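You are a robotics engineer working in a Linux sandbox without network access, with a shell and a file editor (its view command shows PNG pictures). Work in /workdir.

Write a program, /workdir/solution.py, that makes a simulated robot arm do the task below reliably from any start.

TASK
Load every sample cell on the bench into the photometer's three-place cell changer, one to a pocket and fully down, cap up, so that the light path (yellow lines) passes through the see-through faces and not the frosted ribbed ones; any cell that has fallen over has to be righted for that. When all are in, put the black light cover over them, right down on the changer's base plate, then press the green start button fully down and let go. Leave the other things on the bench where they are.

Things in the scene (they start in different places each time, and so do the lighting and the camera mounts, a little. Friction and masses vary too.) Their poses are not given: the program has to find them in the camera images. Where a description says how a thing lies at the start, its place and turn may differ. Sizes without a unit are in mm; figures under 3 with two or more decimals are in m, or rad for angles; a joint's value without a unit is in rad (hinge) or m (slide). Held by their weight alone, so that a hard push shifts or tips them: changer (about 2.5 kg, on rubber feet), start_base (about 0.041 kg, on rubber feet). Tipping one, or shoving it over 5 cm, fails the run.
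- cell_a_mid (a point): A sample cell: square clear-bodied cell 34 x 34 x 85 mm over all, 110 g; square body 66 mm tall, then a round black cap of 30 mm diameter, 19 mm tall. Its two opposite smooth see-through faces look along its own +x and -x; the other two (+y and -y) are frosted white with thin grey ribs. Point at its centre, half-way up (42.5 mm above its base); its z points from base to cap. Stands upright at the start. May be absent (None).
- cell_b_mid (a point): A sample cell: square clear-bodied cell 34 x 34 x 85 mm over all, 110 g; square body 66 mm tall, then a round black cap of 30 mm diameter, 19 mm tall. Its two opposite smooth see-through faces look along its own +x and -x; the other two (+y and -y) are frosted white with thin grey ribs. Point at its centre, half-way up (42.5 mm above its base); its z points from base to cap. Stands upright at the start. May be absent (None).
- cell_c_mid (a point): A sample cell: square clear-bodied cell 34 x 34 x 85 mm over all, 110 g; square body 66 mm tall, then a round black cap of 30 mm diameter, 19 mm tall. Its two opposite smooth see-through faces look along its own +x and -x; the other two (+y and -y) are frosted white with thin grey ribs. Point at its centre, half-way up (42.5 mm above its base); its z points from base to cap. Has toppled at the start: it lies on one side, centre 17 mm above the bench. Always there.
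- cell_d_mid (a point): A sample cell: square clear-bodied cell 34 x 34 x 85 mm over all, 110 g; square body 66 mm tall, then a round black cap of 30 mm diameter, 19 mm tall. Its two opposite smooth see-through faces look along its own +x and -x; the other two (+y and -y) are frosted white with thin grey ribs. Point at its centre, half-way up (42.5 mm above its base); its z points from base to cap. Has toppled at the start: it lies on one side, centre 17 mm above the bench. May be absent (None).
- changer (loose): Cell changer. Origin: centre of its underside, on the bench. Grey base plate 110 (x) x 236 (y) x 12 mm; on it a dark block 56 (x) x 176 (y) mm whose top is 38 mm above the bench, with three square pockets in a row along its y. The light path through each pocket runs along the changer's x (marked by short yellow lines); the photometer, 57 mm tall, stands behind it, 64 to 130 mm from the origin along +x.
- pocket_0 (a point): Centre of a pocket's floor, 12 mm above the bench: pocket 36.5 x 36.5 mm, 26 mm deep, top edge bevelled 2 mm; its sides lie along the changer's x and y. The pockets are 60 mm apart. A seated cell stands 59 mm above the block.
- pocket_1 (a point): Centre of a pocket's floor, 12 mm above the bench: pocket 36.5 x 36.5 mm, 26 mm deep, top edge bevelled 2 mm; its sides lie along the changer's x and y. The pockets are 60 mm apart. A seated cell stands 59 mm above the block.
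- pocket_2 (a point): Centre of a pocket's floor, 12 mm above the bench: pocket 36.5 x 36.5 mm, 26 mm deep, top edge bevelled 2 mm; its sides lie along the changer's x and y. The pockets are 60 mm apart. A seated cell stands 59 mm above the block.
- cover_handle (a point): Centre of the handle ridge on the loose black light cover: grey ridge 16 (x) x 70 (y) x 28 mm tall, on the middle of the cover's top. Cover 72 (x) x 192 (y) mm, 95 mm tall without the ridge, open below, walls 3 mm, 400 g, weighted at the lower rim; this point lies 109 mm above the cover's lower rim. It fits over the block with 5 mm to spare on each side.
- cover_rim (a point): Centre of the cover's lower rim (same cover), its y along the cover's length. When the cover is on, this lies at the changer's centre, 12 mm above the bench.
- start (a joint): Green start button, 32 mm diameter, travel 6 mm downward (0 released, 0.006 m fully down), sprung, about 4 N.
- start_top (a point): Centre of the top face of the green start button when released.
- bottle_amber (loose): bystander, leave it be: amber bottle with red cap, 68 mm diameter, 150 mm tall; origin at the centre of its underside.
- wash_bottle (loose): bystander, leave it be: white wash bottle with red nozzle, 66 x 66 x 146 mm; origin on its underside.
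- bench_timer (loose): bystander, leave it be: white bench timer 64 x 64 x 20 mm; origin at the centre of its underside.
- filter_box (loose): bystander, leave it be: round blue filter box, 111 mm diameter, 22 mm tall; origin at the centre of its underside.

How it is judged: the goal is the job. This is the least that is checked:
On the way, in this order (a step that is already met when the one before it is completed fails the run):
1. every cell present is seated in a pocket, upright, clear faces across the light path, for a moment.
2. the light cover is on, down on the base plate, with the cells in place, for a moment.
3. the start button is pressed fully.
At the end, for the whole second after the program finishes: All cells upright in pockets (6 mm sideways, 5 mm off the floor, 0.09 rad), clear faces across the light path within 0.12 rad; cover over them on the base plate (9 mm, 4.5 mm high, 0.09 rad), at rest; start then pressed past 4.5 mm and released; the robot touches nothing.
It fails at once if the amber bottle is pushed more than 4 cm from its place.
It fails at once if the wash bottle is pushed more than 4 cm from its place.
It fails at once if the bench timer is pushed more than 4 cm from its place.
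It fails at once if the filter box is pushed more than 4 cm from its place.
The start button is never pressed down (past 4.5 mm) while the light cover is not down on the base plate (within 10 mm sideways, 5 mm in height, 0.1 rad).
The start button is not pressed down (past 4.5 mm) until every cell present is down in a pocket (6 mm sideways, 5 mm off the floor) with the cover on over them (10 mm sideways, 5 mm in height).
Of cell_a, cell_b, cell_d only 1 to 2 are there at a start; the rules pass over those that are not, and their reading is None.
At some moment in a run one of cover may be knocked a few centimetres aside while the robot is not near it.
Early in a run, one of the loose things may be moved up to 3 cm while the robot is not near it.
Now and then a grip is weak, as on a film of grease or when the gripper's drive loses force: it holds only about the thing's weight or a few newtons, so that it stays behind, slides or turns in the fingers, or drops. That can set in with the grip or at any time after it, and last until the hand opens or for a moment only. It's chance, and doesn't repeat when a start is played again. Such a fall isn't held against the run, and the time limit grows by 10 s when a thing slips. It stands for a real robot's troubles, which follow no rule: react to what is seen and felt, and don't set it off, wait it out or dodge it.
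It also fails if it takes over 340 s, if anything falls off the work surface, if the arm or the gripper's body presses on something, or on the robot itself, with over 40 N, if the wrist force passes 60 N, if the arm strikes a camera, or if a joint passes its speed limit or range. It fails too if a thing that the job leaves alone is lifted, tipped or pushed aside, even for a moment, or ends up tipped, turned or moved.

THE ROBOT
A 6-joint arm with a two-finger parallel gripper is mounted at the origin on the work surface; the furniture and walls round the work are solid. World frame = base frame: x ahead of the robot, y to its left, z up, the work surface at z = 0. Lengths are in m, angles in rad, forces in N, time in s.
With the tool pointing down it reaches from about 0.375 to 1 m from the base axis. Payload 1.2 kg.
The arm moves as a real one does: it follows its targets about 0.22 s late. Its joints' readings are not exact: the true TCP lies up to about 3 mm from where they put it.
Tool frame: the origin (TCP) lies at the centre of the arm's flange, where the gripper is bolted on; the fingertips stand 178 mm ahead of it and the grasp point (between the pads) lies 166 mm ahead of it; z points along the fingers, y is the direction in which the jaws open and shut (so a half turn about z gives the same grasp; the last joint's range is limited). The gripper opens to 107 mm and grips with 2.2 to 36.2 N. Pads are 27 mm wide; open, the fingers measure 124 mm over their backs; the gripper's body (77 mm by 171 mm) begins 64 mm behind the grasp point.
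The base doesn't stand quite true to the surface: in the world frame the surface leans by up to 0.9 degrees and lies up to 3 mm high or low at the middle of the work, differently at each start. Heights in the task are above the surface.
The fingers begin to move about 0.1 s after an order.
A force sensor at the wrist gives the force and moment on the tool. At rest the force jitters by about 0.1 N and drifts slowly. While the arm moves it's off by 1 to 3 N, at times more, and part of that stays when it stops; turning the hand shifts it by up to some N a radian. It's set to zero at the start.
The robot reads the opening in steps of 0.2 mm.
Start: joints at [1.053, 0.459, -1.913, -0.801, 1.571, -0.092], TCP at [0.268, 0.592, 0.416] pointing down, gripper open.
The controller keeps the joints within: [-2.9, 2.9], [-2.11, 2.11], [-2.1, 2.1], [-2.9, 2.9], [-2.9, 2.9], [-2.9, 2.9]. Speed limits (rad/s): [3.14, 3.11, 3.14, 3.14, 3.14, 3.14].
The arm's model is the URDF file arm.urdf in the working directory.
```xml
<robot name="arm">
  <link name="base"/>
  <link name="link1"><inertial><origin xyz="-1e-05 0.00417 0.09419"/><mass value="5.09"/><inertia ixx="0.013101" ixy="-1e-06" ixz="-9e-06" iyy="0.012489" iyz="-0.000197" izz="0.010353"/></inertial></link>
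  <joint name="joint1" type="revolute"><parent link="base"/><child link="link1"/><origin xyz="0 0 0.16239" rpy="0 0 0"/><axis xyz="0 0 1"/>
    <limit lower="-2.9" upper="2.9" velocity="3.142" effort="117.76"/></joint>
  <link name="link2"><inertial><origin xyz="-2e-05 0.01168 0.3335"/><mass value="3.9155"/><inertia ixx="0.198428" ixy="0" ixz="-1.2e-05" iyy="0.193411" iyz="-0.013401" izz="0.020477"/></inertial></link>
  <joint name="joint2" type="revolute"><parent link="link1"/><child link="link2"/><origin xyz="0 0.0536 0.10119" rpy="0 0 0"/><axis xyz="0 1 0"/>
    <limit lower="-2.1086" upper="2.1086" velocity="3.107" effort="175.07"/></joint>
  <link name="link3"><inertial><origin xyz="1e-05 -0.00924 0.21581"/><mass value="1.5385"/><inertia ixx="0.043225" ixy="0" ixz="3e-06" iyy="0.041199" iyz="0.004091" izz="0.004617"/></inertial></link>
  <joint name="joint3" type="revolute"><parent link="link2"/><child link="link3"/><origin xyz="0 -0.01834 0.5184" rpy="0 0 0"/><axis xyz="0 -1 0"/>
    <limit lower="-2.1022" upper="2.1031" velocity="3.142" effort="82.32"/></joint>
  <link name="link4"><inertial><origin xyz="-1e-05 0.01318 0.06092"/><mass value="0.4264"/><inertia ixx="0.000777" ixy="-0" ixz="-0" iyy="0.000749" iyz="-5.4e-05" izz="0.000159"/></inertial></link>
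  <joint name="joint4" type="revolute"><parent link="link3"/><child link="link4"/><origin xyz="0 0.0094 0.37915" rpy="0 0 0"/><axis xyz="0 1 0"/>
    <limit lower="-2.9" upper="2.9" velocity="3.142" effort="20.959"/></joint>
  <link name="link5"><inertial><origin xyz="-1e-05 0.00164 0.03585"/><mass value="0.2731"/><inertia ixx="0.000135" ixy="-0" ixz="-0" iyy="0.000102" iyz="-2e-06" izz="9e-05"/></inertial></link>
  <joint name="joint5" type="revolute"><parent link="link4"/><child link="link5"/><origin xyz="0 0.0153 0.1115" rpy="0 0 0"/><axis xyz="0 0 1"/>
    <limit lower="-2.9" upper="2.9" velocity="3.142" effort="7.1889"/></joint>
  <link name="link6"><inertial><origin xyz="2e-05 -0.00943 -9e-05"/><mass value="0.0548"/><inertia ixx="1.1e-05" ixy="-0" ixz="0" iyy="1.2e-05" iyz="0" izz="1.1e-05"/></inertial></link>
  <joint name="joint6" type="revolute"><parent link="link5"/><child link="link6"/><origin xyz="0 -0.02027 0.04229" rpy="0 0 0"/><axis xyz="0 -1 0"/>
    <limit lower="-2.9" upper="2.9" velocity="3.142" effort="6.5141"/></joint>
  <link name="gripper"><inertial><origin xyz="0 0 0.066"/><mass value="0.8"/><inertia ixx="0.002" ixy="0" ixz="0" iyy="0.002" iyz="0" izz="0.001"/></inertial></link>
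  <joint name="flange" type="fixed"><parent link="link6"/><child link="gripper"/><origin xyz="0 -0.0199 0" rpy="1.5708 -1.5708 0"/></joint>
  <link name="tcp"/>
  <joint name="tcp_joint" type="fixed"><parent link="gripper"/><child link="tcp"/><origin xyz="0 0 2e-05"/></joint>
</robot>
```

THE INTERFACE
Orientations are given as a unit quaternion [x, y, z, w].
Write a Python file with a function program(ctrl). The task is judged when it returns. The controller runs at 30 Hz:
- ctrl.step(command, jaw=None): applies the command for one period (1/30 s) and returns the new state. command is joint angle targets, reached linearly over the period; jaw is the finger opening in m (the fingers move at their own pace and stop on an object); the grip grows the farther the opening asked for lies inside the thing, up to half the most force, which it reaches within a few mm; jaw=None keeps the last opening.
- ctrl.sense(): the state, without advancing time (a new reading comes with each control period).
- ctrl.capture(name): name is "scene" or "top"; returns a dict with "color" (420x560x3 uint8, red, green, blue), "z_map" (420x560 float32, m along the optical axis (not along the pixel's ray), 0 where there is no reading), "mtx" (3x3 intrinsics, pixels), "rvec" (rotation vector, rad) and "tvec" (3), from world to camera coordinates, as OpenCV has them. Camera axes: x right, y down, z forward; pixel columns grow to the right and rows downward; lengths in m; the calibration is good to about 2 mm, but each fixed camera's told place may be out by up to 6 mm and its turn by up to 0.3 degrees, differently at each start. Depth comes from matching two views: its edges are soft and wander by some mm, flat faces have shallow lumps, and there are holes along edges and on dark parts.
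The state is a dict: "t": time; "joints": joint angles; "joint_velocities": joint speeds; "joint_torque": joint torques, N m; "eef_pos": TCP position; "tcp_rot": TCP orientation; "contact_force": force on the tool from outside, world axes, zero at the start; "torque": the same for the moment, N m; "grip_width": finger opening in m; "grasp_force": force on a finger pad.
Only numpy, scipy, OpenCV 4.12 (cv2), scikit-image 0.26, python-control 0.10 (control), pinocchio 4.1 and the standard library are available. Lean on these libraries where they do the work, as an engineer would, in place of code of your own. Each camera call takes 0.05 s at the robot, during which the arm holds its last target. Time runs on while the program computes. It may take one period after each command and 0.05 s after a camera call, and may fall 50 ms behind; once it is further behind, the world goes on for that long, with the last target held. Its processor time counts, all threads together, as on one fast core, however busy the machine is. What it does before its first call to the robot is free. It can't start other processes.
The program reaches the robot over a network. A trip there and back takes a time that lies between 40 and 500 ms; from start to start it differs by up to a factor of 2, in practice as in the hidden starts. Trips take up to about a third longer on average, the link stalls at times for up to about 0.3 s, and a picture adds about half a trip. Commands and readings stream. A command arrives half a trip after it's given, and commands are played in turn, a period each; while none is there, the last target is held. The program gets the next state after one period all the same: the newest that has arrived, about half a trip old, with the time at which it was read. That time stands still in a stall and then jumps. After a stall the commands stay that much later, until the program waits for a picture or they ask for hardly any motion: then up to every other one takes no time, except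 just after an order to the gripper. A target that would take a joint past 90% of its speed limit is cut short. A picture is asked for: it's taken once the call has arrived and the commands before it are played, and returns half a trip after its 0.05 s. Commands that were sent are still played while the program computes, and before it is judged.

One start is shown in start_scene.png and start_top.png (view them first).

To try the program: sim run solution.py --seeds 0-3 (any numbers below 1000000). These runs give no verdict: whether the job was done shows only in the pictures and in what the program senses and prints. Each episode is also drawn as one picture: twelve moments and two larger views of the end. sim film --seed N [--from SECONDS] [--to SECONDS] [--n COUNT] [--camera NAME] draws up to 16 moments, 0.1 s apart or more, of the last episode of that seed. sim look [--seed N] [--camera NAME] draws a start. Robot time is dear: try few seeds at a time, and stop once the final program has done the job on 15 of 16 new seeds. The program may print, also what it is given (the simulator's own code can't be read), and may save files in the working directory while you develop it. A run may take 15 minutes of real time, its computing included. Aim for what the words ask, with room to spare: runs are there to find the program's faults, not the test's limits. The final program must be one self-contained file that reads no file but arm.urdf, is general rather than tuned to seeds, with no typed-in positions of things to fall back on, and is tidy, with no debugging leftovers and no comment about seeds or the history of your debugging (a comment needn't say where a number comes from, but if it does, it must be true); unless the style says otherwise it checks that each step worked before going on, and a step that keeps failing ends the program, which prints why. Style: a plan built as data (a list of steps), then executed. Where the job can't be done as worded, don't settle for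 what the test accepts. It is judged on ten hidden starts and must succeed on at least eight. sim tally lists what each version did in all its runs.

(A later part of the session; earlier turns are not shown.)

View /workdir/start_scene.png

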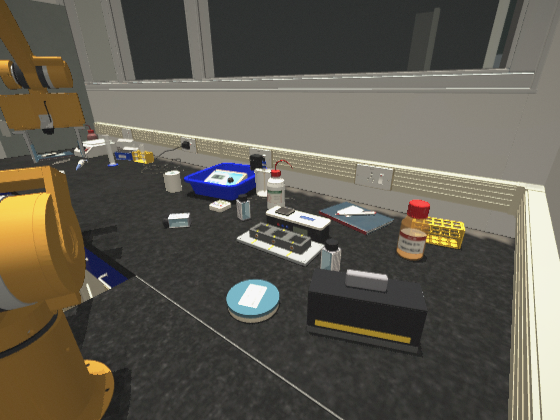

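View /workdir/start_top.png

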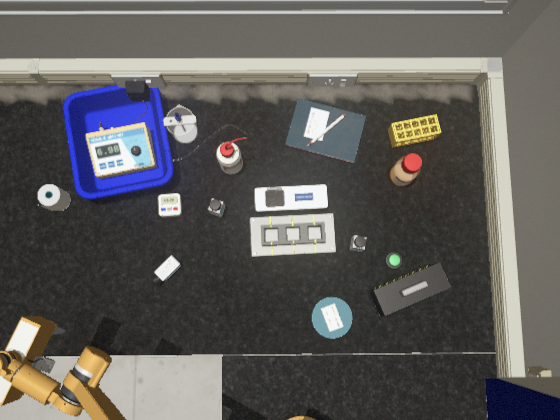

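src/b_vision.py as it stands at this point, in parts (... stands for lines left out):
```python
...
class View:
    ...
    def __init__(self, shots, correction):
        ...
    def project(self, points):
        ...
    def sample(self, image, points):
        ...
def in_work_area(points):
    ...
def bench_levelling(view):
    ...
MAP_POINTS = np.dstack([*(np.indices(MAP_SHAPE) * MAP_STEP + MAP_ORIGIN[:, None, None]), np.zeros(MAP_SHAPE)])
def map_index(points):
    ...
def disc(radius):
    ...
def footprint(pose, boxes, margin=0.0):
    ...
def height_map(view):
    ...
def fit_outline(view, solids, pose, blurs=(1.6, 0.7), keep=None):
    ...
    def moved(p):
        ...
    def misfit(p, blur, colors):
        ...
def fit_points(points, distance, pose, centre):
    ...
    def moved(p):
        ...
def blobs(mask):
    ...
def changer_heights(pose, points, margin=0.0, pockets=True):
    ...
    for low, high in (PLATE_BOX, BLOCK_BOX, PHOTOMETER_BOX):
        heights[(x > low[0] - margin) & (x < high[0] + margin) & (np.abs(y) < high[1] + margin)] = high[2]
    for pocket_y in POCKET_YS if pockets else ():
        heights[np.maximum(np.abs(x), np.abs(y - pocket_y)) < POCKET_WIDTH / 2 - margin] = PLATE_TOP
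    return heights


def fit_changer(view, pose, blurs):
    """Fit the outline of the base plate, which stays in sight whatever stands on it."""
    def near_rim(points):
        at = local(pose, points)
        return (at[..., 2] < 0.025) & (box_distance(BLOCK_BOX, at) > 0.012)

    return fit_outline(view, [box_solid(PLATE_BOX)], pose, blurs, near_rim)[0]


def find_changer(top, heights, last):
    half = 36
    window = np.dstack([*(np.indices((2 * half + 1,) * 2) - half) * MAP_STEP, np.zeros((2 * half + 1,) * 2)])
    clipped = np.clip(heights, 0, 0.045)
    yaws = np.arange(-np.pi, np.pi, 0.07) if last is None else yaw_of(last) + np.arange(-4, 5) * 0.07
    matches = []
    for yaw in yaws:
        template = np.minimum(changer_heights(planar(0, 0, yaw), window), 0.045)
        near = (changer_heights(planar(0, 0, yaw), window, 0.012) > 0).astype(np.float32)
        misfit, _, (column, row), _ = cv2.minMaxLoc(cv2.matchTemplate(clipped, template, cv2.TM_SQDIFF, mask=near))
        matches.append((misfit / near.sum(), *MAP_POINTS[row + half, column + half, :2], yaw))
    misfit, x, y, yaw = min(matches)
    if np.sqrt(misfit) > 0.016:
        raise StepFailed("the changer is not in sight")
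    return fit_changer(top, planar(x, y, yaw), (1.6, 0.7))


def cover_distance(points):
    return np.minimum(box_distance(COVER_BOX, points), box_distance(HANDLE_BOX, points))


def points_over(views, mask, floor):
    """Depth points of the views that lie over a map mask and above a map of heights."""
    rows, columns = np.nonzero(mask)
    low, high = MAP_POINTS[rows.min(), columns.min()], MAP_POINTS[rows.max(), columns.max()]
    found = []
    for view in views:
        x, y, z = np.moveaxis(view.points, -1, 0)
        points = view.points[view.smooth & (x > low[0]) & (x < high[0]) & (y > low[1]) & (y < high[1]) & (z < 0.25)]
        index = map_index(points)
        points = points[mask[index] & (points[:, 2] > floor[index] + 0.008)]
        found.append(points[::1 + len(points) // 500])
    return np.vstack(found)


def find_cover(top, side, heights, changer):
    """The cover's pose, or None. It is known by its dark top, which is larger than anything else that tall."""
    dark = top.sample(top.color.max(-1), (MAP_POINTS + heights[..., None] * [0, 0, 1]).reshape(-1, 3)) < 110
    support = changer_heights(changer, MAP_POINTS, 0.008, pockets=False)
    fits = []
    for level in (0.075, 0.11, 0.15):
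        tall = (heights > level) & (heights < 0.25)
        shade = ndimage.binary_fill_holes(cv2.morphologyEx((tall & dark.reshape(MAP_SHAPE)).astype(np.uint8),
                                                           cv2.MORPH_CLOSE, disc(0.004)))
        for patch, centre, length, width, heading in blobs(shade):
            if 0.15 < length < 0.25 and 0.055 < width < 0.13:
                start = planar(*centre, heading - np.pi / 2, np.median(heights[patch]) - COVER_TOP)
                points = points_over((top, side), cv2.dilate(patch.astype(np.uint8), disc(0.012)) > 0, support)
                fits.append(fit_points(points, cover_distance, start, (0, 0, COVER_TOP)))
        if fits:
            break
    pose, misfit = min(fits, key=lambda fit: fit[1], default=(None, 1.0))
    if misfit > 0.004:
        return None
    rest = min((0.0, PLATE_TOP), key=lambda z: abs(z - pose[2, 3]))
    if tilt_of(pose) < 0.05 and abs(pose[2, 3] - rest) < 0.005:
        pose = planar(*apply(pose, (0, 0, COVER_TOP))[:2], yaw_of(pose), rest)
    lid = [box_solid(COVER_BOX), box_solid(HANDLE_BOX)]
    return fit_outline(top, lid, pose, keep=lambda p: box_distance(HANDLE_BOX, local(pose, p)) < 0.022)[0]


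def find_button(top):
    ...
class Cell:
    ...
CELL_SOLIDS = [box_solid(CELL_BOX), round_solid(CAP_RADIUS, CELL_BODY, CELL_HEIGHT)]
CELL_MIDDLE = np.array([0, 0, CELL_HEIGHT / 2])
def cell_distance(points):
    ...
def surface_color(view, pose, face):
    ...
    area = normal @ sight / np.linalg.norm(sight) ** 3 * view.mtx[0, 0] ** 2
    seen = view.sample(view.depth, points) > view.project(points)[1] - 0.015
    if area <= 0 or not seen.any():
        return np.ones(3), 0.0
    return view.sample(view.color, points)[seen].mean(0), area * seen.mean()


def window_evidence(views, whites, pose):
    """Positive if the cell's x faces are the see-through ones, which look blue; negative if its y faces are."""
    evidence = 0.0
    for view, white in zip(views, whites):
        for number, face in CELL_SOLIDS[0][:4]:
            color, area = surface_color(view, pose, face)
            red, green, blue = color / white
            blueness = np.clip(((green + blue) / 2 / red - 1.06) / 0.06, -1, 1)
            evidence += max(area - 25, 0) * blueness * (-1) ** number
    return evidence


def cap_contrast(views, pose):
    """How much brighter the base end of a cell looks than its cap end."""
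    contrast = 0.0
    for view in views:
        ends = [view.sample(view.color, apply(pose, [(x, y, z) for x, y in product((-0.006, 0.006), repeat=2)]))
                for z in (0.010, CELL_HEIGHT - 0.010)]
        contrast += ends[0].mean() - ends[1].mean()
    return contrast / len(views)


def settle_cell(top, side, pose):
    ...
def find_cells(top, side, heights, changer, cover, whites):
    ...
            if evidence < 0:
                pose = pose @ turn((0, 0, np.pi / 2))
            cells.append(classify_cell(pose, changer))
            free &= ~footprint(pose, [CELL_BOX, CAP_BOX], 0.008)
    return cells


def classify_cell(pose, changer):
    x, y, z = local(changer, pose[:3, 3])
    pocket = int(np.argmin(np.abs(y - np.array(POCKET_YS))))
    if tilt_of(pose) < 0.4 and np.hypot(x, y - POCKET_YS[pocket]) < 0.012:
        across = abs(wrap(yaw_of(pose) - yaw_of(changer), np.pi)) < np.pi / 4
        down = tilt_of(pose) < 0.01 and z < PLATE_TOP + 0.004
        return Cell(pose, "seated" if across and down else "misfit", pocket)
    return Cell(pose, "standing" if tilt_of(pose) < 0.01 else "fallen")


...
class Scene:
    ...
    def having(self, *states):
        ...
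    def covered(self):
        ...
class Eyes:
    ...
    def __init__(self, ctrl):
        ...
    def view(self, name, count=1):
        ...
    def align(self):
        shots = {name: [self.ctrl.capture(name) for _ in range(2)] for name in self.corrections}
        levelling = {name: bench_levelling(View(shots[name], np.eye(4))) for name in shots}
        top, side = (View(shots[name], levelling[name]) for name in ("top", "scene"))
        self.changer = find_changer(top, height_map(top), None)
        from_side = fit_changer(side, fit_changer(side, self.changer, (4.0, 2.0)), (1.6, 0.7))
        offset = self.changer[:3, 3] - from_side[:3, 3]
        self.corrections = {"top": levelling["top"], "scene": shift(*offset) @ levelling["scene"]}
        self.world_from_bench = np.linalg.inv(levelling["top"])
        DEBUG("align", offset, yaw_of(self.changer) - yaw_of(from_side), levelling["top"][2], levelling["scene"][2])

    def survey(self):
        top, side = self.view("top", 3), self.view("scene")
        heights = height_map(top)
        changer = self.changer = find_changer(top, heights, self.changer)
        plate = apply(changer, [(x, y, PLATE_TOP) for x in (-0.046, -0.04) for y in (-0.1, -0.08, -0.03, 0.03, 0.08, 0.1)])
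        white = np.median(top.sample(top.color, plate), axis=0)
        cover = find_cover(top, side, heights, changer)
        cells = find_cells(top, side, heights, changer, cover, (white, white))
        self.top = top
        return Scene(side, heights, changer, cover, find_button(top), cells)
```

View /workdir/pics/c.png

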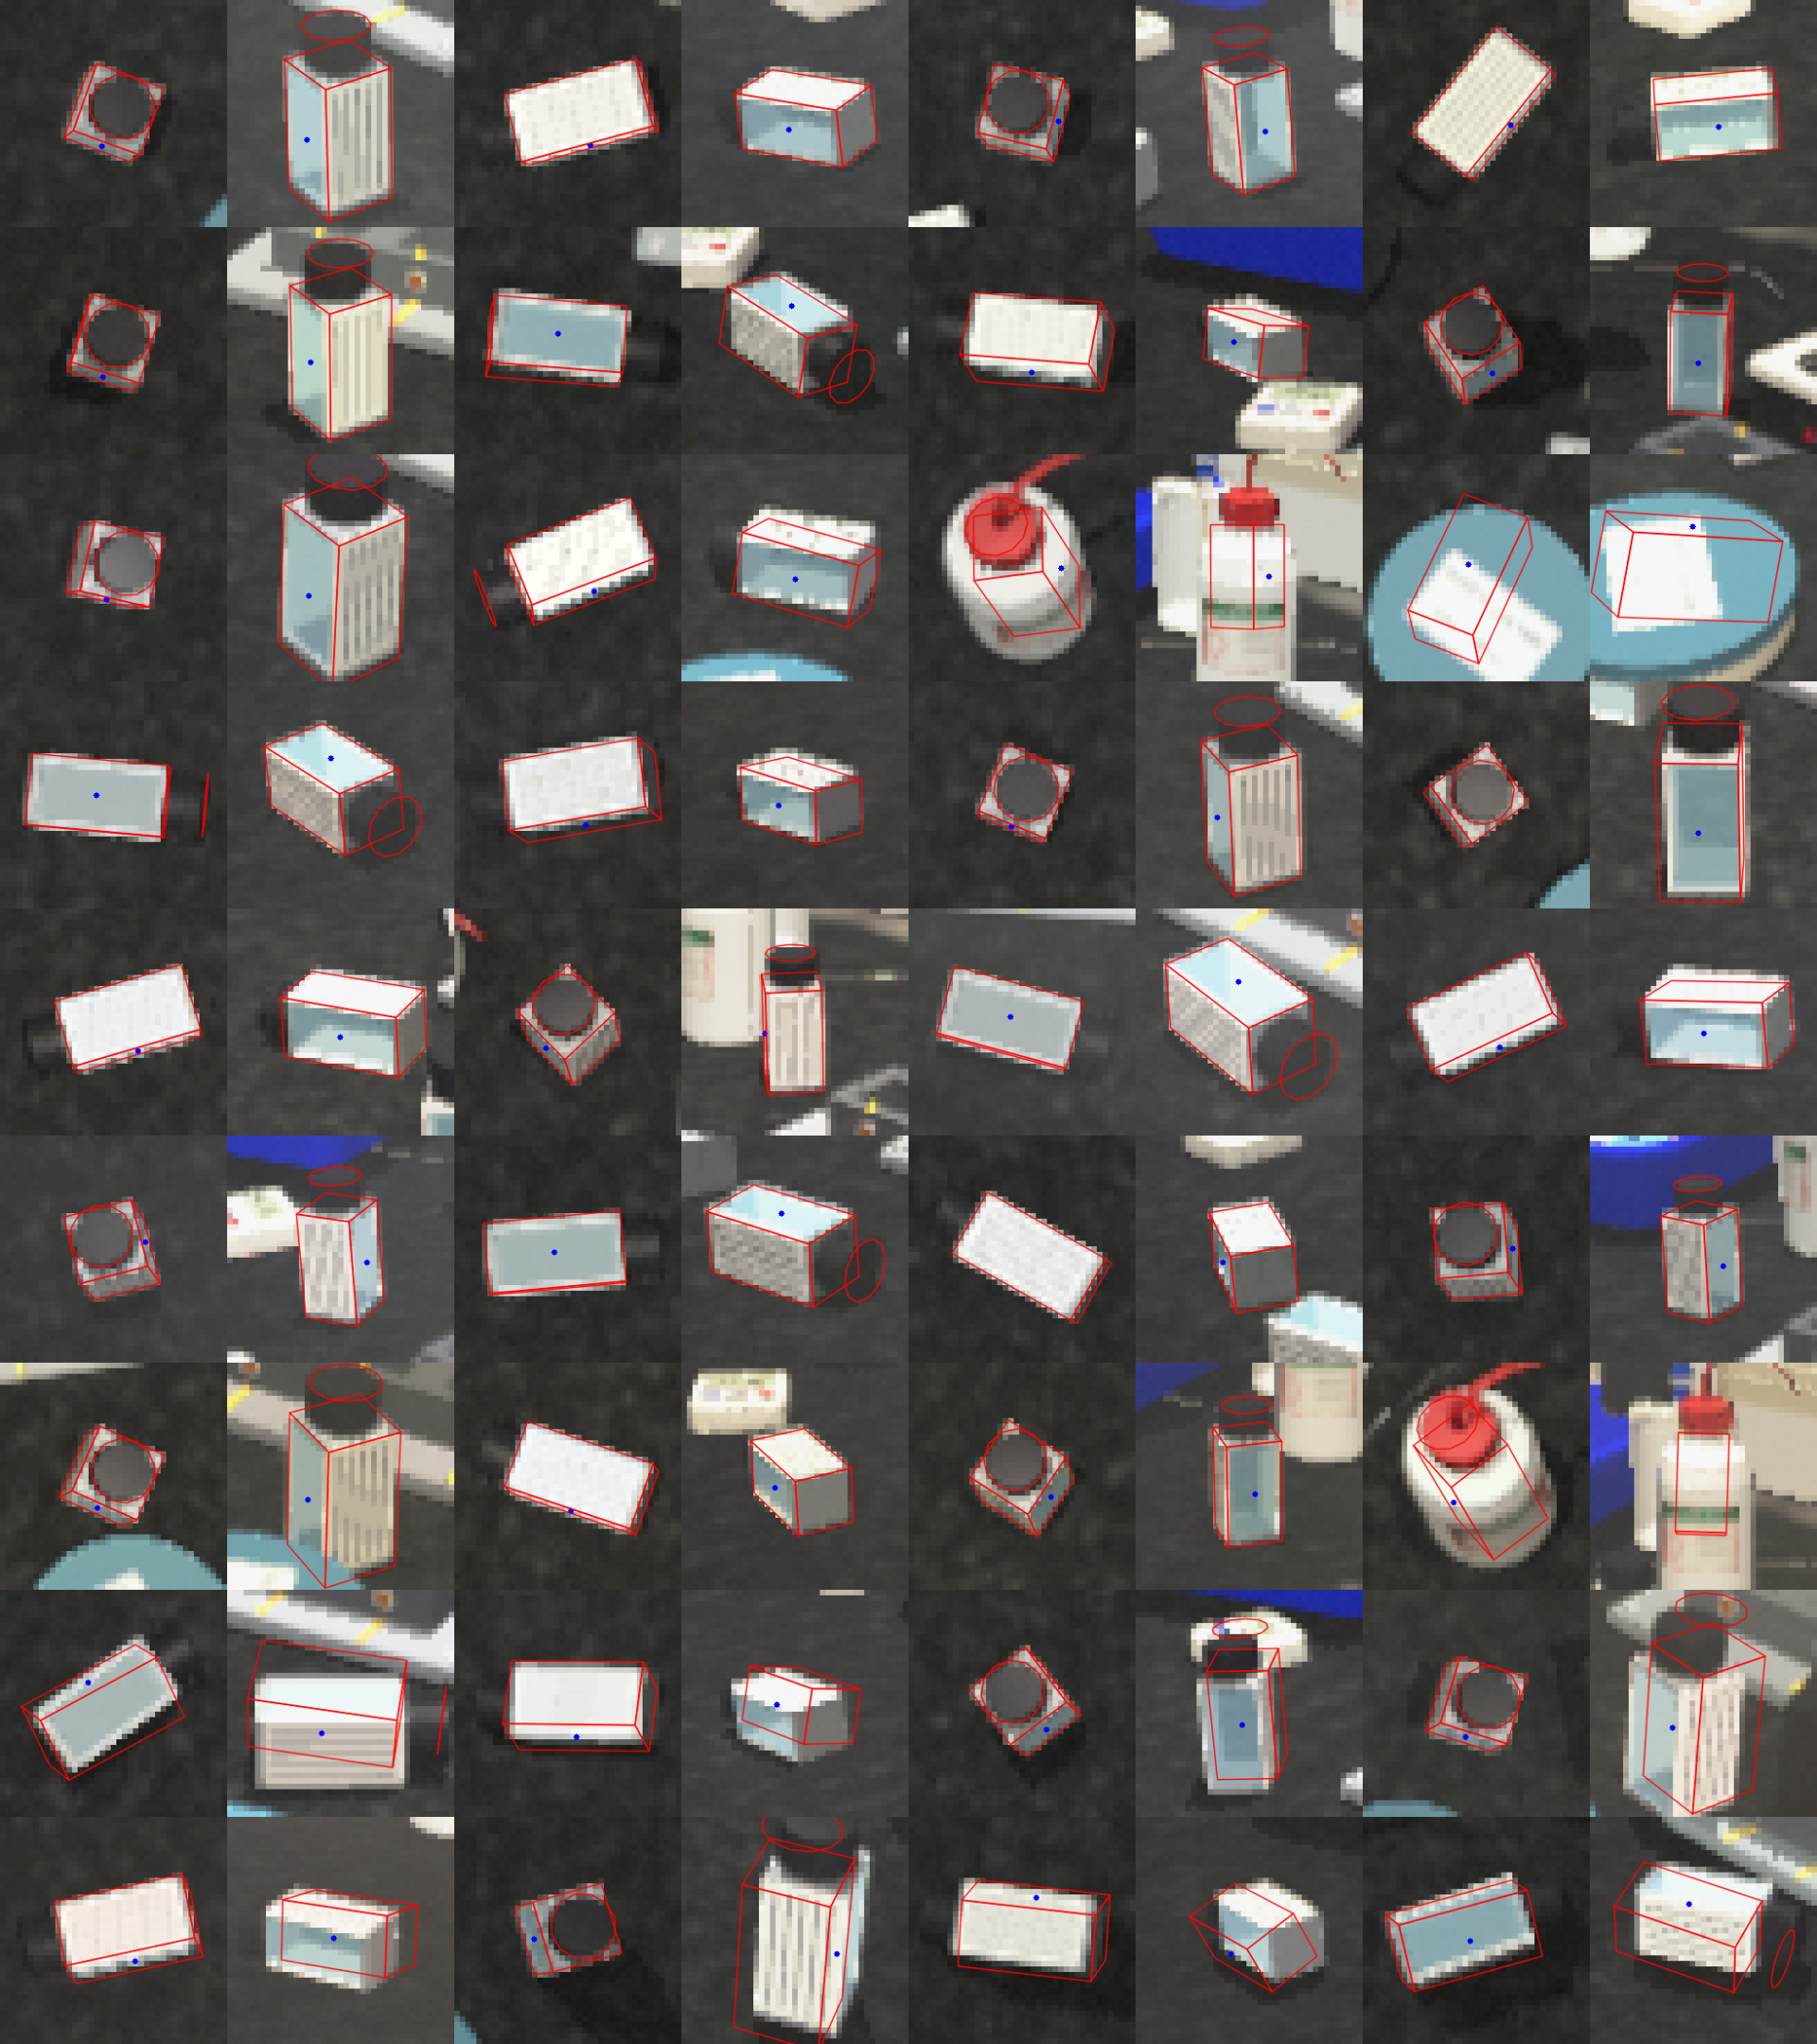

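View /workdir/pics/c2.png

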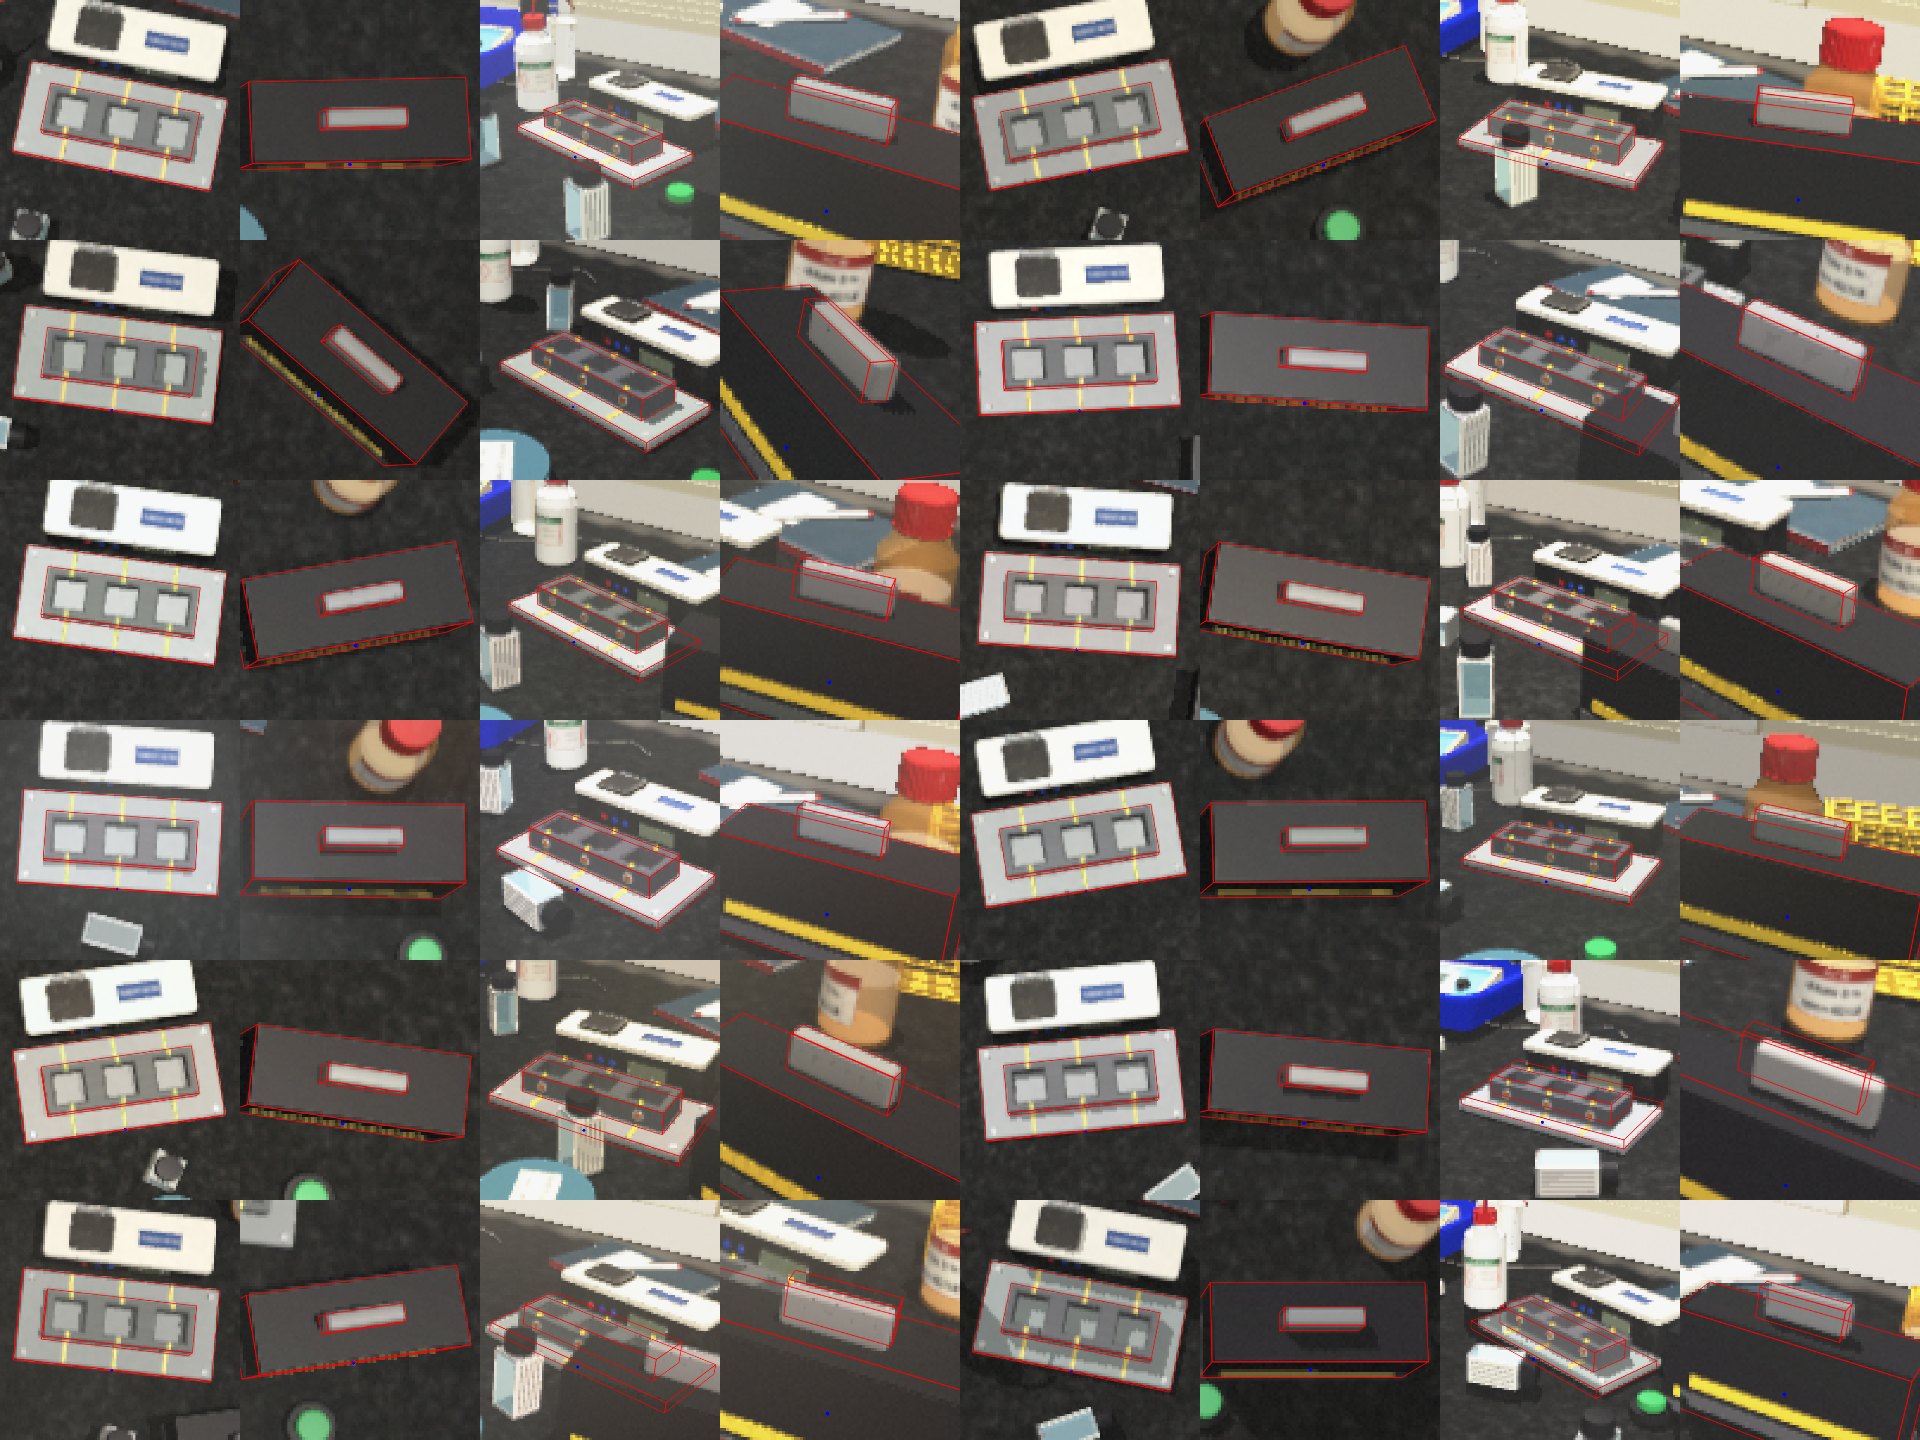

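```bash
cd /workdir; python3 - <<'E'
s=open('src/b_vision.py').read()
def rep(a,b,c=1):
    global s
    assert s.count(a)>=1,a
    s=s.replace(a,b)
def between(a,b,new):
    global s
    i=s.index(a);j=s.index(b,i);s=s[:i]+new+s[j:]
between('def fit_changer(','def find_changer','')
rep('''    return fit_changer(top, planar(x, y, yaw), (1.6, 0.7))
''','''    pose = planar(x, y, yaw)

    def on_rim(points):  # the base plate's outline stays in sight whatever stands on the block
        at = local(pose, points)
        return (at[..., 2] < 0.025) & (box_distance(BLOCK_BOX, at) > 0.012)

    return fit_outline(top, [box_solid(PLATE_BOX)], pose, keep=on_rim)[0]
''')
rep('def find_cover(top, side, heights, changer):\n    """The cover\'s pose, or None. It is known by its dark top, which is larger than anything else that tall."""\n','def find_cover(views, heights, changer):\n    """The cover\'s pose, or None. It is known by its large, dark, high top."""\n    top = views[0]\n')
rep('points_over((top, side), cv2.dilate(patch','points_over(views, cv2.dilate(patch')
rep('find_cover(top, side, heights, changer)','find_cover((top, side), heights, changer)')
between('        self.changer = find_changer(top, height_map(top), None)','    def survey','''        heights = height_map(top)
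        self.changer = find_changer(top, heights, None)
        known = [(self.changer, box) for box in (BLOCK_BOX, PHOTOMETER_BOX)]
        cover = find_cover((top,), heights, self.changer)
        if cover is not None:
            known += [(cover, COVER_BOX), (cover, HANDLE_BOX)]
        near = np.any([footprint(pose, [box], 0.02) for pose, box in known], axis=0)
        points = points_over((side,), near, np.full(MAP_SHAPE, PLATE_TOP), 3000)

        def slid(p):
            return shift(p[0], p[1]) @ turn((0, 0, p[2]), self.changer[:3, 3])

        def gaps(p):
            at = apply(slid(p), points)
            return np.r_[np.min([box_distance(box, local(pose, at)) for pose, box in known], axis=0), 0.5 * p[2]]

        slide = np.zeros(3)
        for scale in (0.006, 0.002):
            slide = least_squares(gaps, slide, x_scale=(1, 1, 3), loss="cauchy", f_scale=scale).x
        self.corrections = {"top": levelling["top"], "scene": slid(slide) @ levelling["scene"]}
        self.world_from_bench = np.linalg.inv(levelling["top"])
        DEBUG("align", slide)

''')
rep('def points_over(views, mask, floor):','def points_over(views, mask, floor, most=500):')
rep('len(points) // 500','len(points) // most')
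between('def cap_contrast','def classify_cell','''def end_brightness(view, pose):
    """How bright a cell looks near its base and on its cap."""
    square = list(product((-0.005, 0.0, 0.005), repeat=2))
    return [np.median(view.sample(view.color, apply(pose, [(x, y, z) for x, y in square])).max(-1))
            for z in (0.014, CELL_HEIGHT - 0.008)]


def settle_cell(top, pose):
    """Snap a cell's depth pose to standing or lying flat, if it nearly does, and refine it by its outline."""
    axis = int(np.argmax(np.abs(pose[2, :3])))
    lean = np.arccos(min(abs(pose[2, 2]), 1)) if axis == 2 else np.arcsin(abs(pose[2, 2]))
    middle = apply(pose, CELL_MIDDLE)
    base = middle[2] - (CELL_HEIGHT if axis == 2 else CELL_WIDTH) / 2
    if lean > 0.2:
        return pose
    rest = min((0.0, PLATE_TOP, BLOCK_TOP), key=lambda z: abs(z - base))
    if abs(rest - base) < 0.007:
        middle[2] += rest - base
    pose = levelled(pose, axis)
    pose = shift(*middle - apply(pose, CELL_MIDDLE)) @ pose
    if axis < 2:
        return fit_outline(top, CELL_SOLIDS[:1], pose)[0]
    if pose[2, 2] < 0:
        return pose
    fits = [fit_outline(top, CELL_SOLIDS, pose @ turn((0, 0, yaw)), (1.2, 0.7)) for yaw in (0, 0.52, -0.52)]
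    return min(fits, key=lambda fit: fit[1])[0]


def find_cells(top, side, heights, changer, cover):
    """Cells are patches of the right size that stand clear of their surroundings and have one black end."""
    support = changer_heights(changer, MAP_POINTS, 0.006, pockets=False)
    free = np.ones(MAP_SHAPE, bool) if cover is None else ~footprint(cover, [COVER_BOX], 0.008)
    plate = apply(changer, list(product((-0.046, -0.04), (-0.1, -0.08, -0.03, 0.03, 0.08, 0.1), [PLATE_TOP])))
    white = np.median(top.sample(top.color, plate), axis=0)
    cells = []
    for level in (0.025, 0.029, 0.044, 0.07):
        for patch, centre, length, width, heading in blobs((heights > np.maximum(level, support + 0.016)) & free):
            peak = np.percentile(heights[patch], 90)
            near, around = (cv2.dilate(patch.astype(np.uint8), disc(r)) > 0 for r in (0.008, 0.016))
            proud = peak - np.percentile(heights[around & ~near], 40)
            if not (0.02 < width < 0.065 and length < 0.11 and peak < 0.135 and proud > 0.02):
                continue
            points = points_over((top, side), near & free, np.maximum(support, level - 0.022))
            if len(points) < 30:
                continue
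            starts = []
            if length < 0.07 and peak > 0.07:
                starts += [planar(*centre, heading + yaw, peak - CELL_HEIGHT) for yaw in (0, 0.52, -0.52)]
            if length > 0.055:
                lying = planar(*centre, heading, np.median(heights[patch]) - CELL_WIDTH / 2)
                pitches = (np.pi / 2, 0.9, np.pi - 0.9) if peak > 0.042 else (np.pi / 2,)
                starts += [lying @ turn((0, side_ * pitch, 0)) @ shift(*-CELL_MIDDLE)
                           for pitch in pitches for side_ in (1, -1)]
            fits = [fit_points(points, cell_distance, start, CELL_MIDDLE) for start in starts]
            pose, misfit = min(fits, key=lambda fit: fit[1], default=(None, 1.0))
            if misfit > 0.0035:
                continue
            if abs(pose[2, 2]) > 0.7:
                pose = pose @ turn((np.pi * (pose[2, 2] < 0), 0, 0), CELL_MIDDLE)
                cap = end_brightness(top, pose)[1]
                DEBUG("up", cap, white.max())
                flipped, black_end = cap > 0.9 * white.max() and cap > 150, True
            else:
                base, cap = end_brightness(top, pose)
                DEBUG("lying", base, cap)
                flipped, black_end = cap > base, min(base, cap) < 0.6 * max(base, cap)
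            DEBUG("cell?", level, centre, length, width, peak, misfit, tilt_of(pose), pose[2, 3])
            if not black_end:
                continue
            pose = settle_cell(top, pose @ turn((np.pi * flipped, 0, 0), CELL_MIDDLE))
            evidence = window_evidence((top, side), white, pose)
            DEBUG("   evidence", evidence)
            cells.append(classify_cell(pose @ turn((0, 0, np.pi / 2 * (evidence < 0))), changer))
            free &= ~footprint(pose, [CELL_BOX, CAP_BOX], 0.008)
    return cells


''')
rep('def window_evidence(views, whites, pose)','def window_evidence(views, white, pose)')
rep('for view, white in zip(views, whites):','for view in views:')
rep('''            evidence += max(area''','''            if area > 25 and pose[2, 2] > .9: DEBUG("      face", number, area, color, (green + blue) / 2 / red, (color[1] + color[2]) / 2 / color[0])
            evidence += max(area''')
between('        plate = apply(changer, [(x, y','        cover = find_cover((top, side)','')
rep('cover, (white, white))','cover)')
open('src/b_vision.py','w').write(s)
E
OPENBLAS_NUM_THREADS=1 python3 dev/off.py 0 1 2 3 4 5 6 7 8 9 10 11 | grep -v "^cell?" | cut -c1-110
```

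View /workdir/pics/c.png

```text
--- seed 0
align [0.0043 0.0047 0.0021]
up 68.6667 198.3333
      face 0 264.2513 [173.4062 173.875  163.625 ] 0.9704 0.9731
      face 3 162.1573 [174.75   200.2812 202.375 ] 1.1495 1.1521
   evidence -376.4086
lying 244.3333 54.6667
   evidence -460.0467
up 73.0 198.3333
      face 2 100.9125 [184.8125 184.2812 173.0938] 0.9642 0.9669
      face 3 184.0434 [158.4375 185.0625 186.7188] 1.1706 1.1733
   evidence -234.9558
time 0.7693565330000001 0.6627658409999999 ['standing', 'fallen', 'standing'] button [ 0.5897 -0.0935  0.0218]
--- seed 1
align [-0.0097  0.0074 -0.0098]
lying 217.6667 44.3333
   evidence -512.001
up 60.0 172.5
      face 0 239.7754 [208.9688 206.0625 181.4688] 0.9466 0.9272
      face 3 153.8641 [181.3438 207.2812 193.625 ] 1.1291 1.1054
   evidence -343.6394
time 0.686925701 0.43340007899999966 ['fallen', 'standing'] button [ 0.5416 -0.2807  0.0195] cover [ 0.631  -0
--- seed 2
align [0.0048 0.0012 0.0034]
lying 180.3333 53.6667
   evidence 455.0109
lying 240.6667 45.0
   evidence -324.8076
up 69.6667 187.6667
      face 2 49.0489 [ 89.0104 100.0625 100.0938] 1.1197 1.1243
      face 2 188.9215 [120.9375 142.25   146.1562] 1.1878 1.1924
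   evidence 187.8494
time 0.677339709 0.5246017210000002 ['fallen', 'fallen', 'standing'] button [ 0.4718 -0.2376  0.0222] cover [ 
--- seed 3
align [ 0.0004 -0.0074  0.0005]
up 113.0 200.5
      face 2 28.6653 [114.1667 113.4062 106.4375] 0.9679 0.9628
      face 0 264.0287 [185.6129 183.1935 168.7742] 0.9531 0.9481
      face 3 223.7943 [158.3226 183.9355 184.    ] 1.1684 1.162
   evidence -441.4883
lying 250.3333 73.3333
   evidence -550.5429
time 0.698557825 0.48518050000000024 ['standing', 'fallen'] button [ 0.5951 -0.3185  0.0182] cover [ 0.4538 -0
--- seed 4
align [-0.0049  0.0011 -0.0054]
lying 184.0 63.0
   evidence 198.0246
lying 231.6667 57.3333
   evidence -362.0415
up 83.6667 221.1666
      face 0 261.6742 [175.1875 167.875  155.6875] 0.9176 0.9235
      face 3 102.7347 [159.3438 174.2188 170.4375] 1.0749 1.0815
   evidence -255.9664
time 0.6998725009999998 0.4919086160000008 ['fallen', 'fallen', 'standing'] button [ 0.4043 -0.12    0.0221] c
--- seed 5
align [-0.0033 -0.0007 -0.002 ]
up 109.6667 203.8333
      face 3 340.247 [129.375  156.3438 157.0312] 1.2454 1.2111
   evidence -315.247
lying 235.3333 73.6667
   evidence -356.3262
up 88.6667 203.8333
      face 3 183.676 [211.3438 200.1562 185.4375] 0.9377 0.9122
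   evidence 158.676
time 0.6803522149999992 0.6170697690000004 ['standing', 'fallen', 'standing'] button [ 0.3218 -0.2971  0.0187]
--- seed 6
align [-0.0041 -0.0052  0.0049]
lying 183.3333 76.3333
   evidence -23.6498
lying 236.3333 67.3333
   evidence -543.3333
up 94.0 217.1666
      face 2 29.3425 [126.3636 125.0606 121.303 ] 0.9569 0.9748
      face 2 166.3913 [214.0312 209.1875 203.7188] 0.9468 0.9646
      face 3 74.2261 [180.28 196.76 199.68] 1.0792 1.0995
   evidence -161.5181
time 0.6590688319999991 0.4956404680000013 ['fallen', 'fallen', 'standing'] button [ 0.5616 -0.313   0.02  ] c
--- seed 7
align [0.0033 0.0003 0.0072]
lying 181.3333 74.0
   evidence 406.601
lying 236.6667 57.3333
   evidence -338.29
up 85.3333 206.3333
      face 2 48.9387 [119.8646 118.6563 112.9375] 0.9584 0.9661
      face 3 25.1625 [102.1562 115.4479 115.6563] 1.1225 1.1311
      face 2 126.9781 [161.0625 157.7188 148.8125] 0.944 0.9516
      face 3 99.0453 [142.8333 160.3    160.2   ] 1.1134 1.1219
   evidence -191.9207
time 0.6578970359999996 0.4860927430000004 ['fallen', 'fallen', 'standing'] button [ 0.4689 -0.1213  0.0201] c
--- seed 8
align [-0.0066 -0.0022  0.0003]
up 99.3333 208.5
      face 2 147.4904 [153.4667 169.2667 160.1333] 1.1225 1.0732
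      face 3 282.0886 [188.2188 177.5625 154.125 ] 0.9206 0.8811
   evidence 379.579
lying 240.0 70.6667
   evidence -92.5243
up 92.0 208.5
      face 0 42.4635 [103.0521 114.7708 110.3958] 1.1429 1.0925
      face 0 175.5396 [129.6562 150.9688 146.875 ] 1.2018 1.1486
      face 3 35.8415 [165.     157.0714 139.4643] 0.9391 0.8986
   evidence 178.8446
time 0.661603672 0.589968528 ['standing', 'fallen', 'standing'] button [ 0.3607 -0.28    0.0192] cover [ 0.462
--- seed 9
align [ 0.0104 -0.0001 -0.0008]
lying 183.6667 58.6667
   evidence 320.1199
lying 240.3333 55.3333
   evidence -332.4392
up 85.0 200.1667
      face 0 41.6319 [103.6146 115.25   115.4062] 1.1089 1.113
      face 0 203.7002 [131.     156.75   166.7812] 1.2304 1.2349
      face 1 38.338 [153.5    148.1667 141.2333] 0.9391 0.9427
   evidence 205.5881
time 0.6844807510000006 0.5027483679999989 ['fallen', 'fallen', 'standing'] button [ 0.4129 -0.1549  0.0223] c
--- seed 10
align [-0.0021  0.0056  0.0019]
up 82.3333 175.5
      face 1 226.433 [178.3125 192.6562 188.0625] 1.0831 1.0676
      face 2 246.2964 [231.5    221.1562 206.6562] 0.9371 0.924
   evidence -298.9582
lying 243.0 58.0
   evidence -502.1332
time 0.6832671760000011 0.49029163799999864 ['standing', 'fallen'] button [ 0.3772 -0.2515  0.0172] cover [ 0.
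--- seed 11
align [-0.0015  0.0026 -0.0038]
up 52.3333 153.5
      face 2 40.9969 [117.8125 134.8333 137.6042] 1.1203 1.1562
      face 0 60.18 [95.     98.3214 95.4643] 0.9879 1.0199
      face 3 359.9277 [209.5312 206.8438 195.125 ] 0.929 0.9592
   evidence 315.7446
lying 228.0 52.0
   evidence -362.468
lying 175.3333 39.6667
   evidence 383.7385
time 0.6896717960000007 0.5615064509999996 ['standing', 'fallen', 'fallen'] button [ 0.5695 -0.1339  0.0231] c
```

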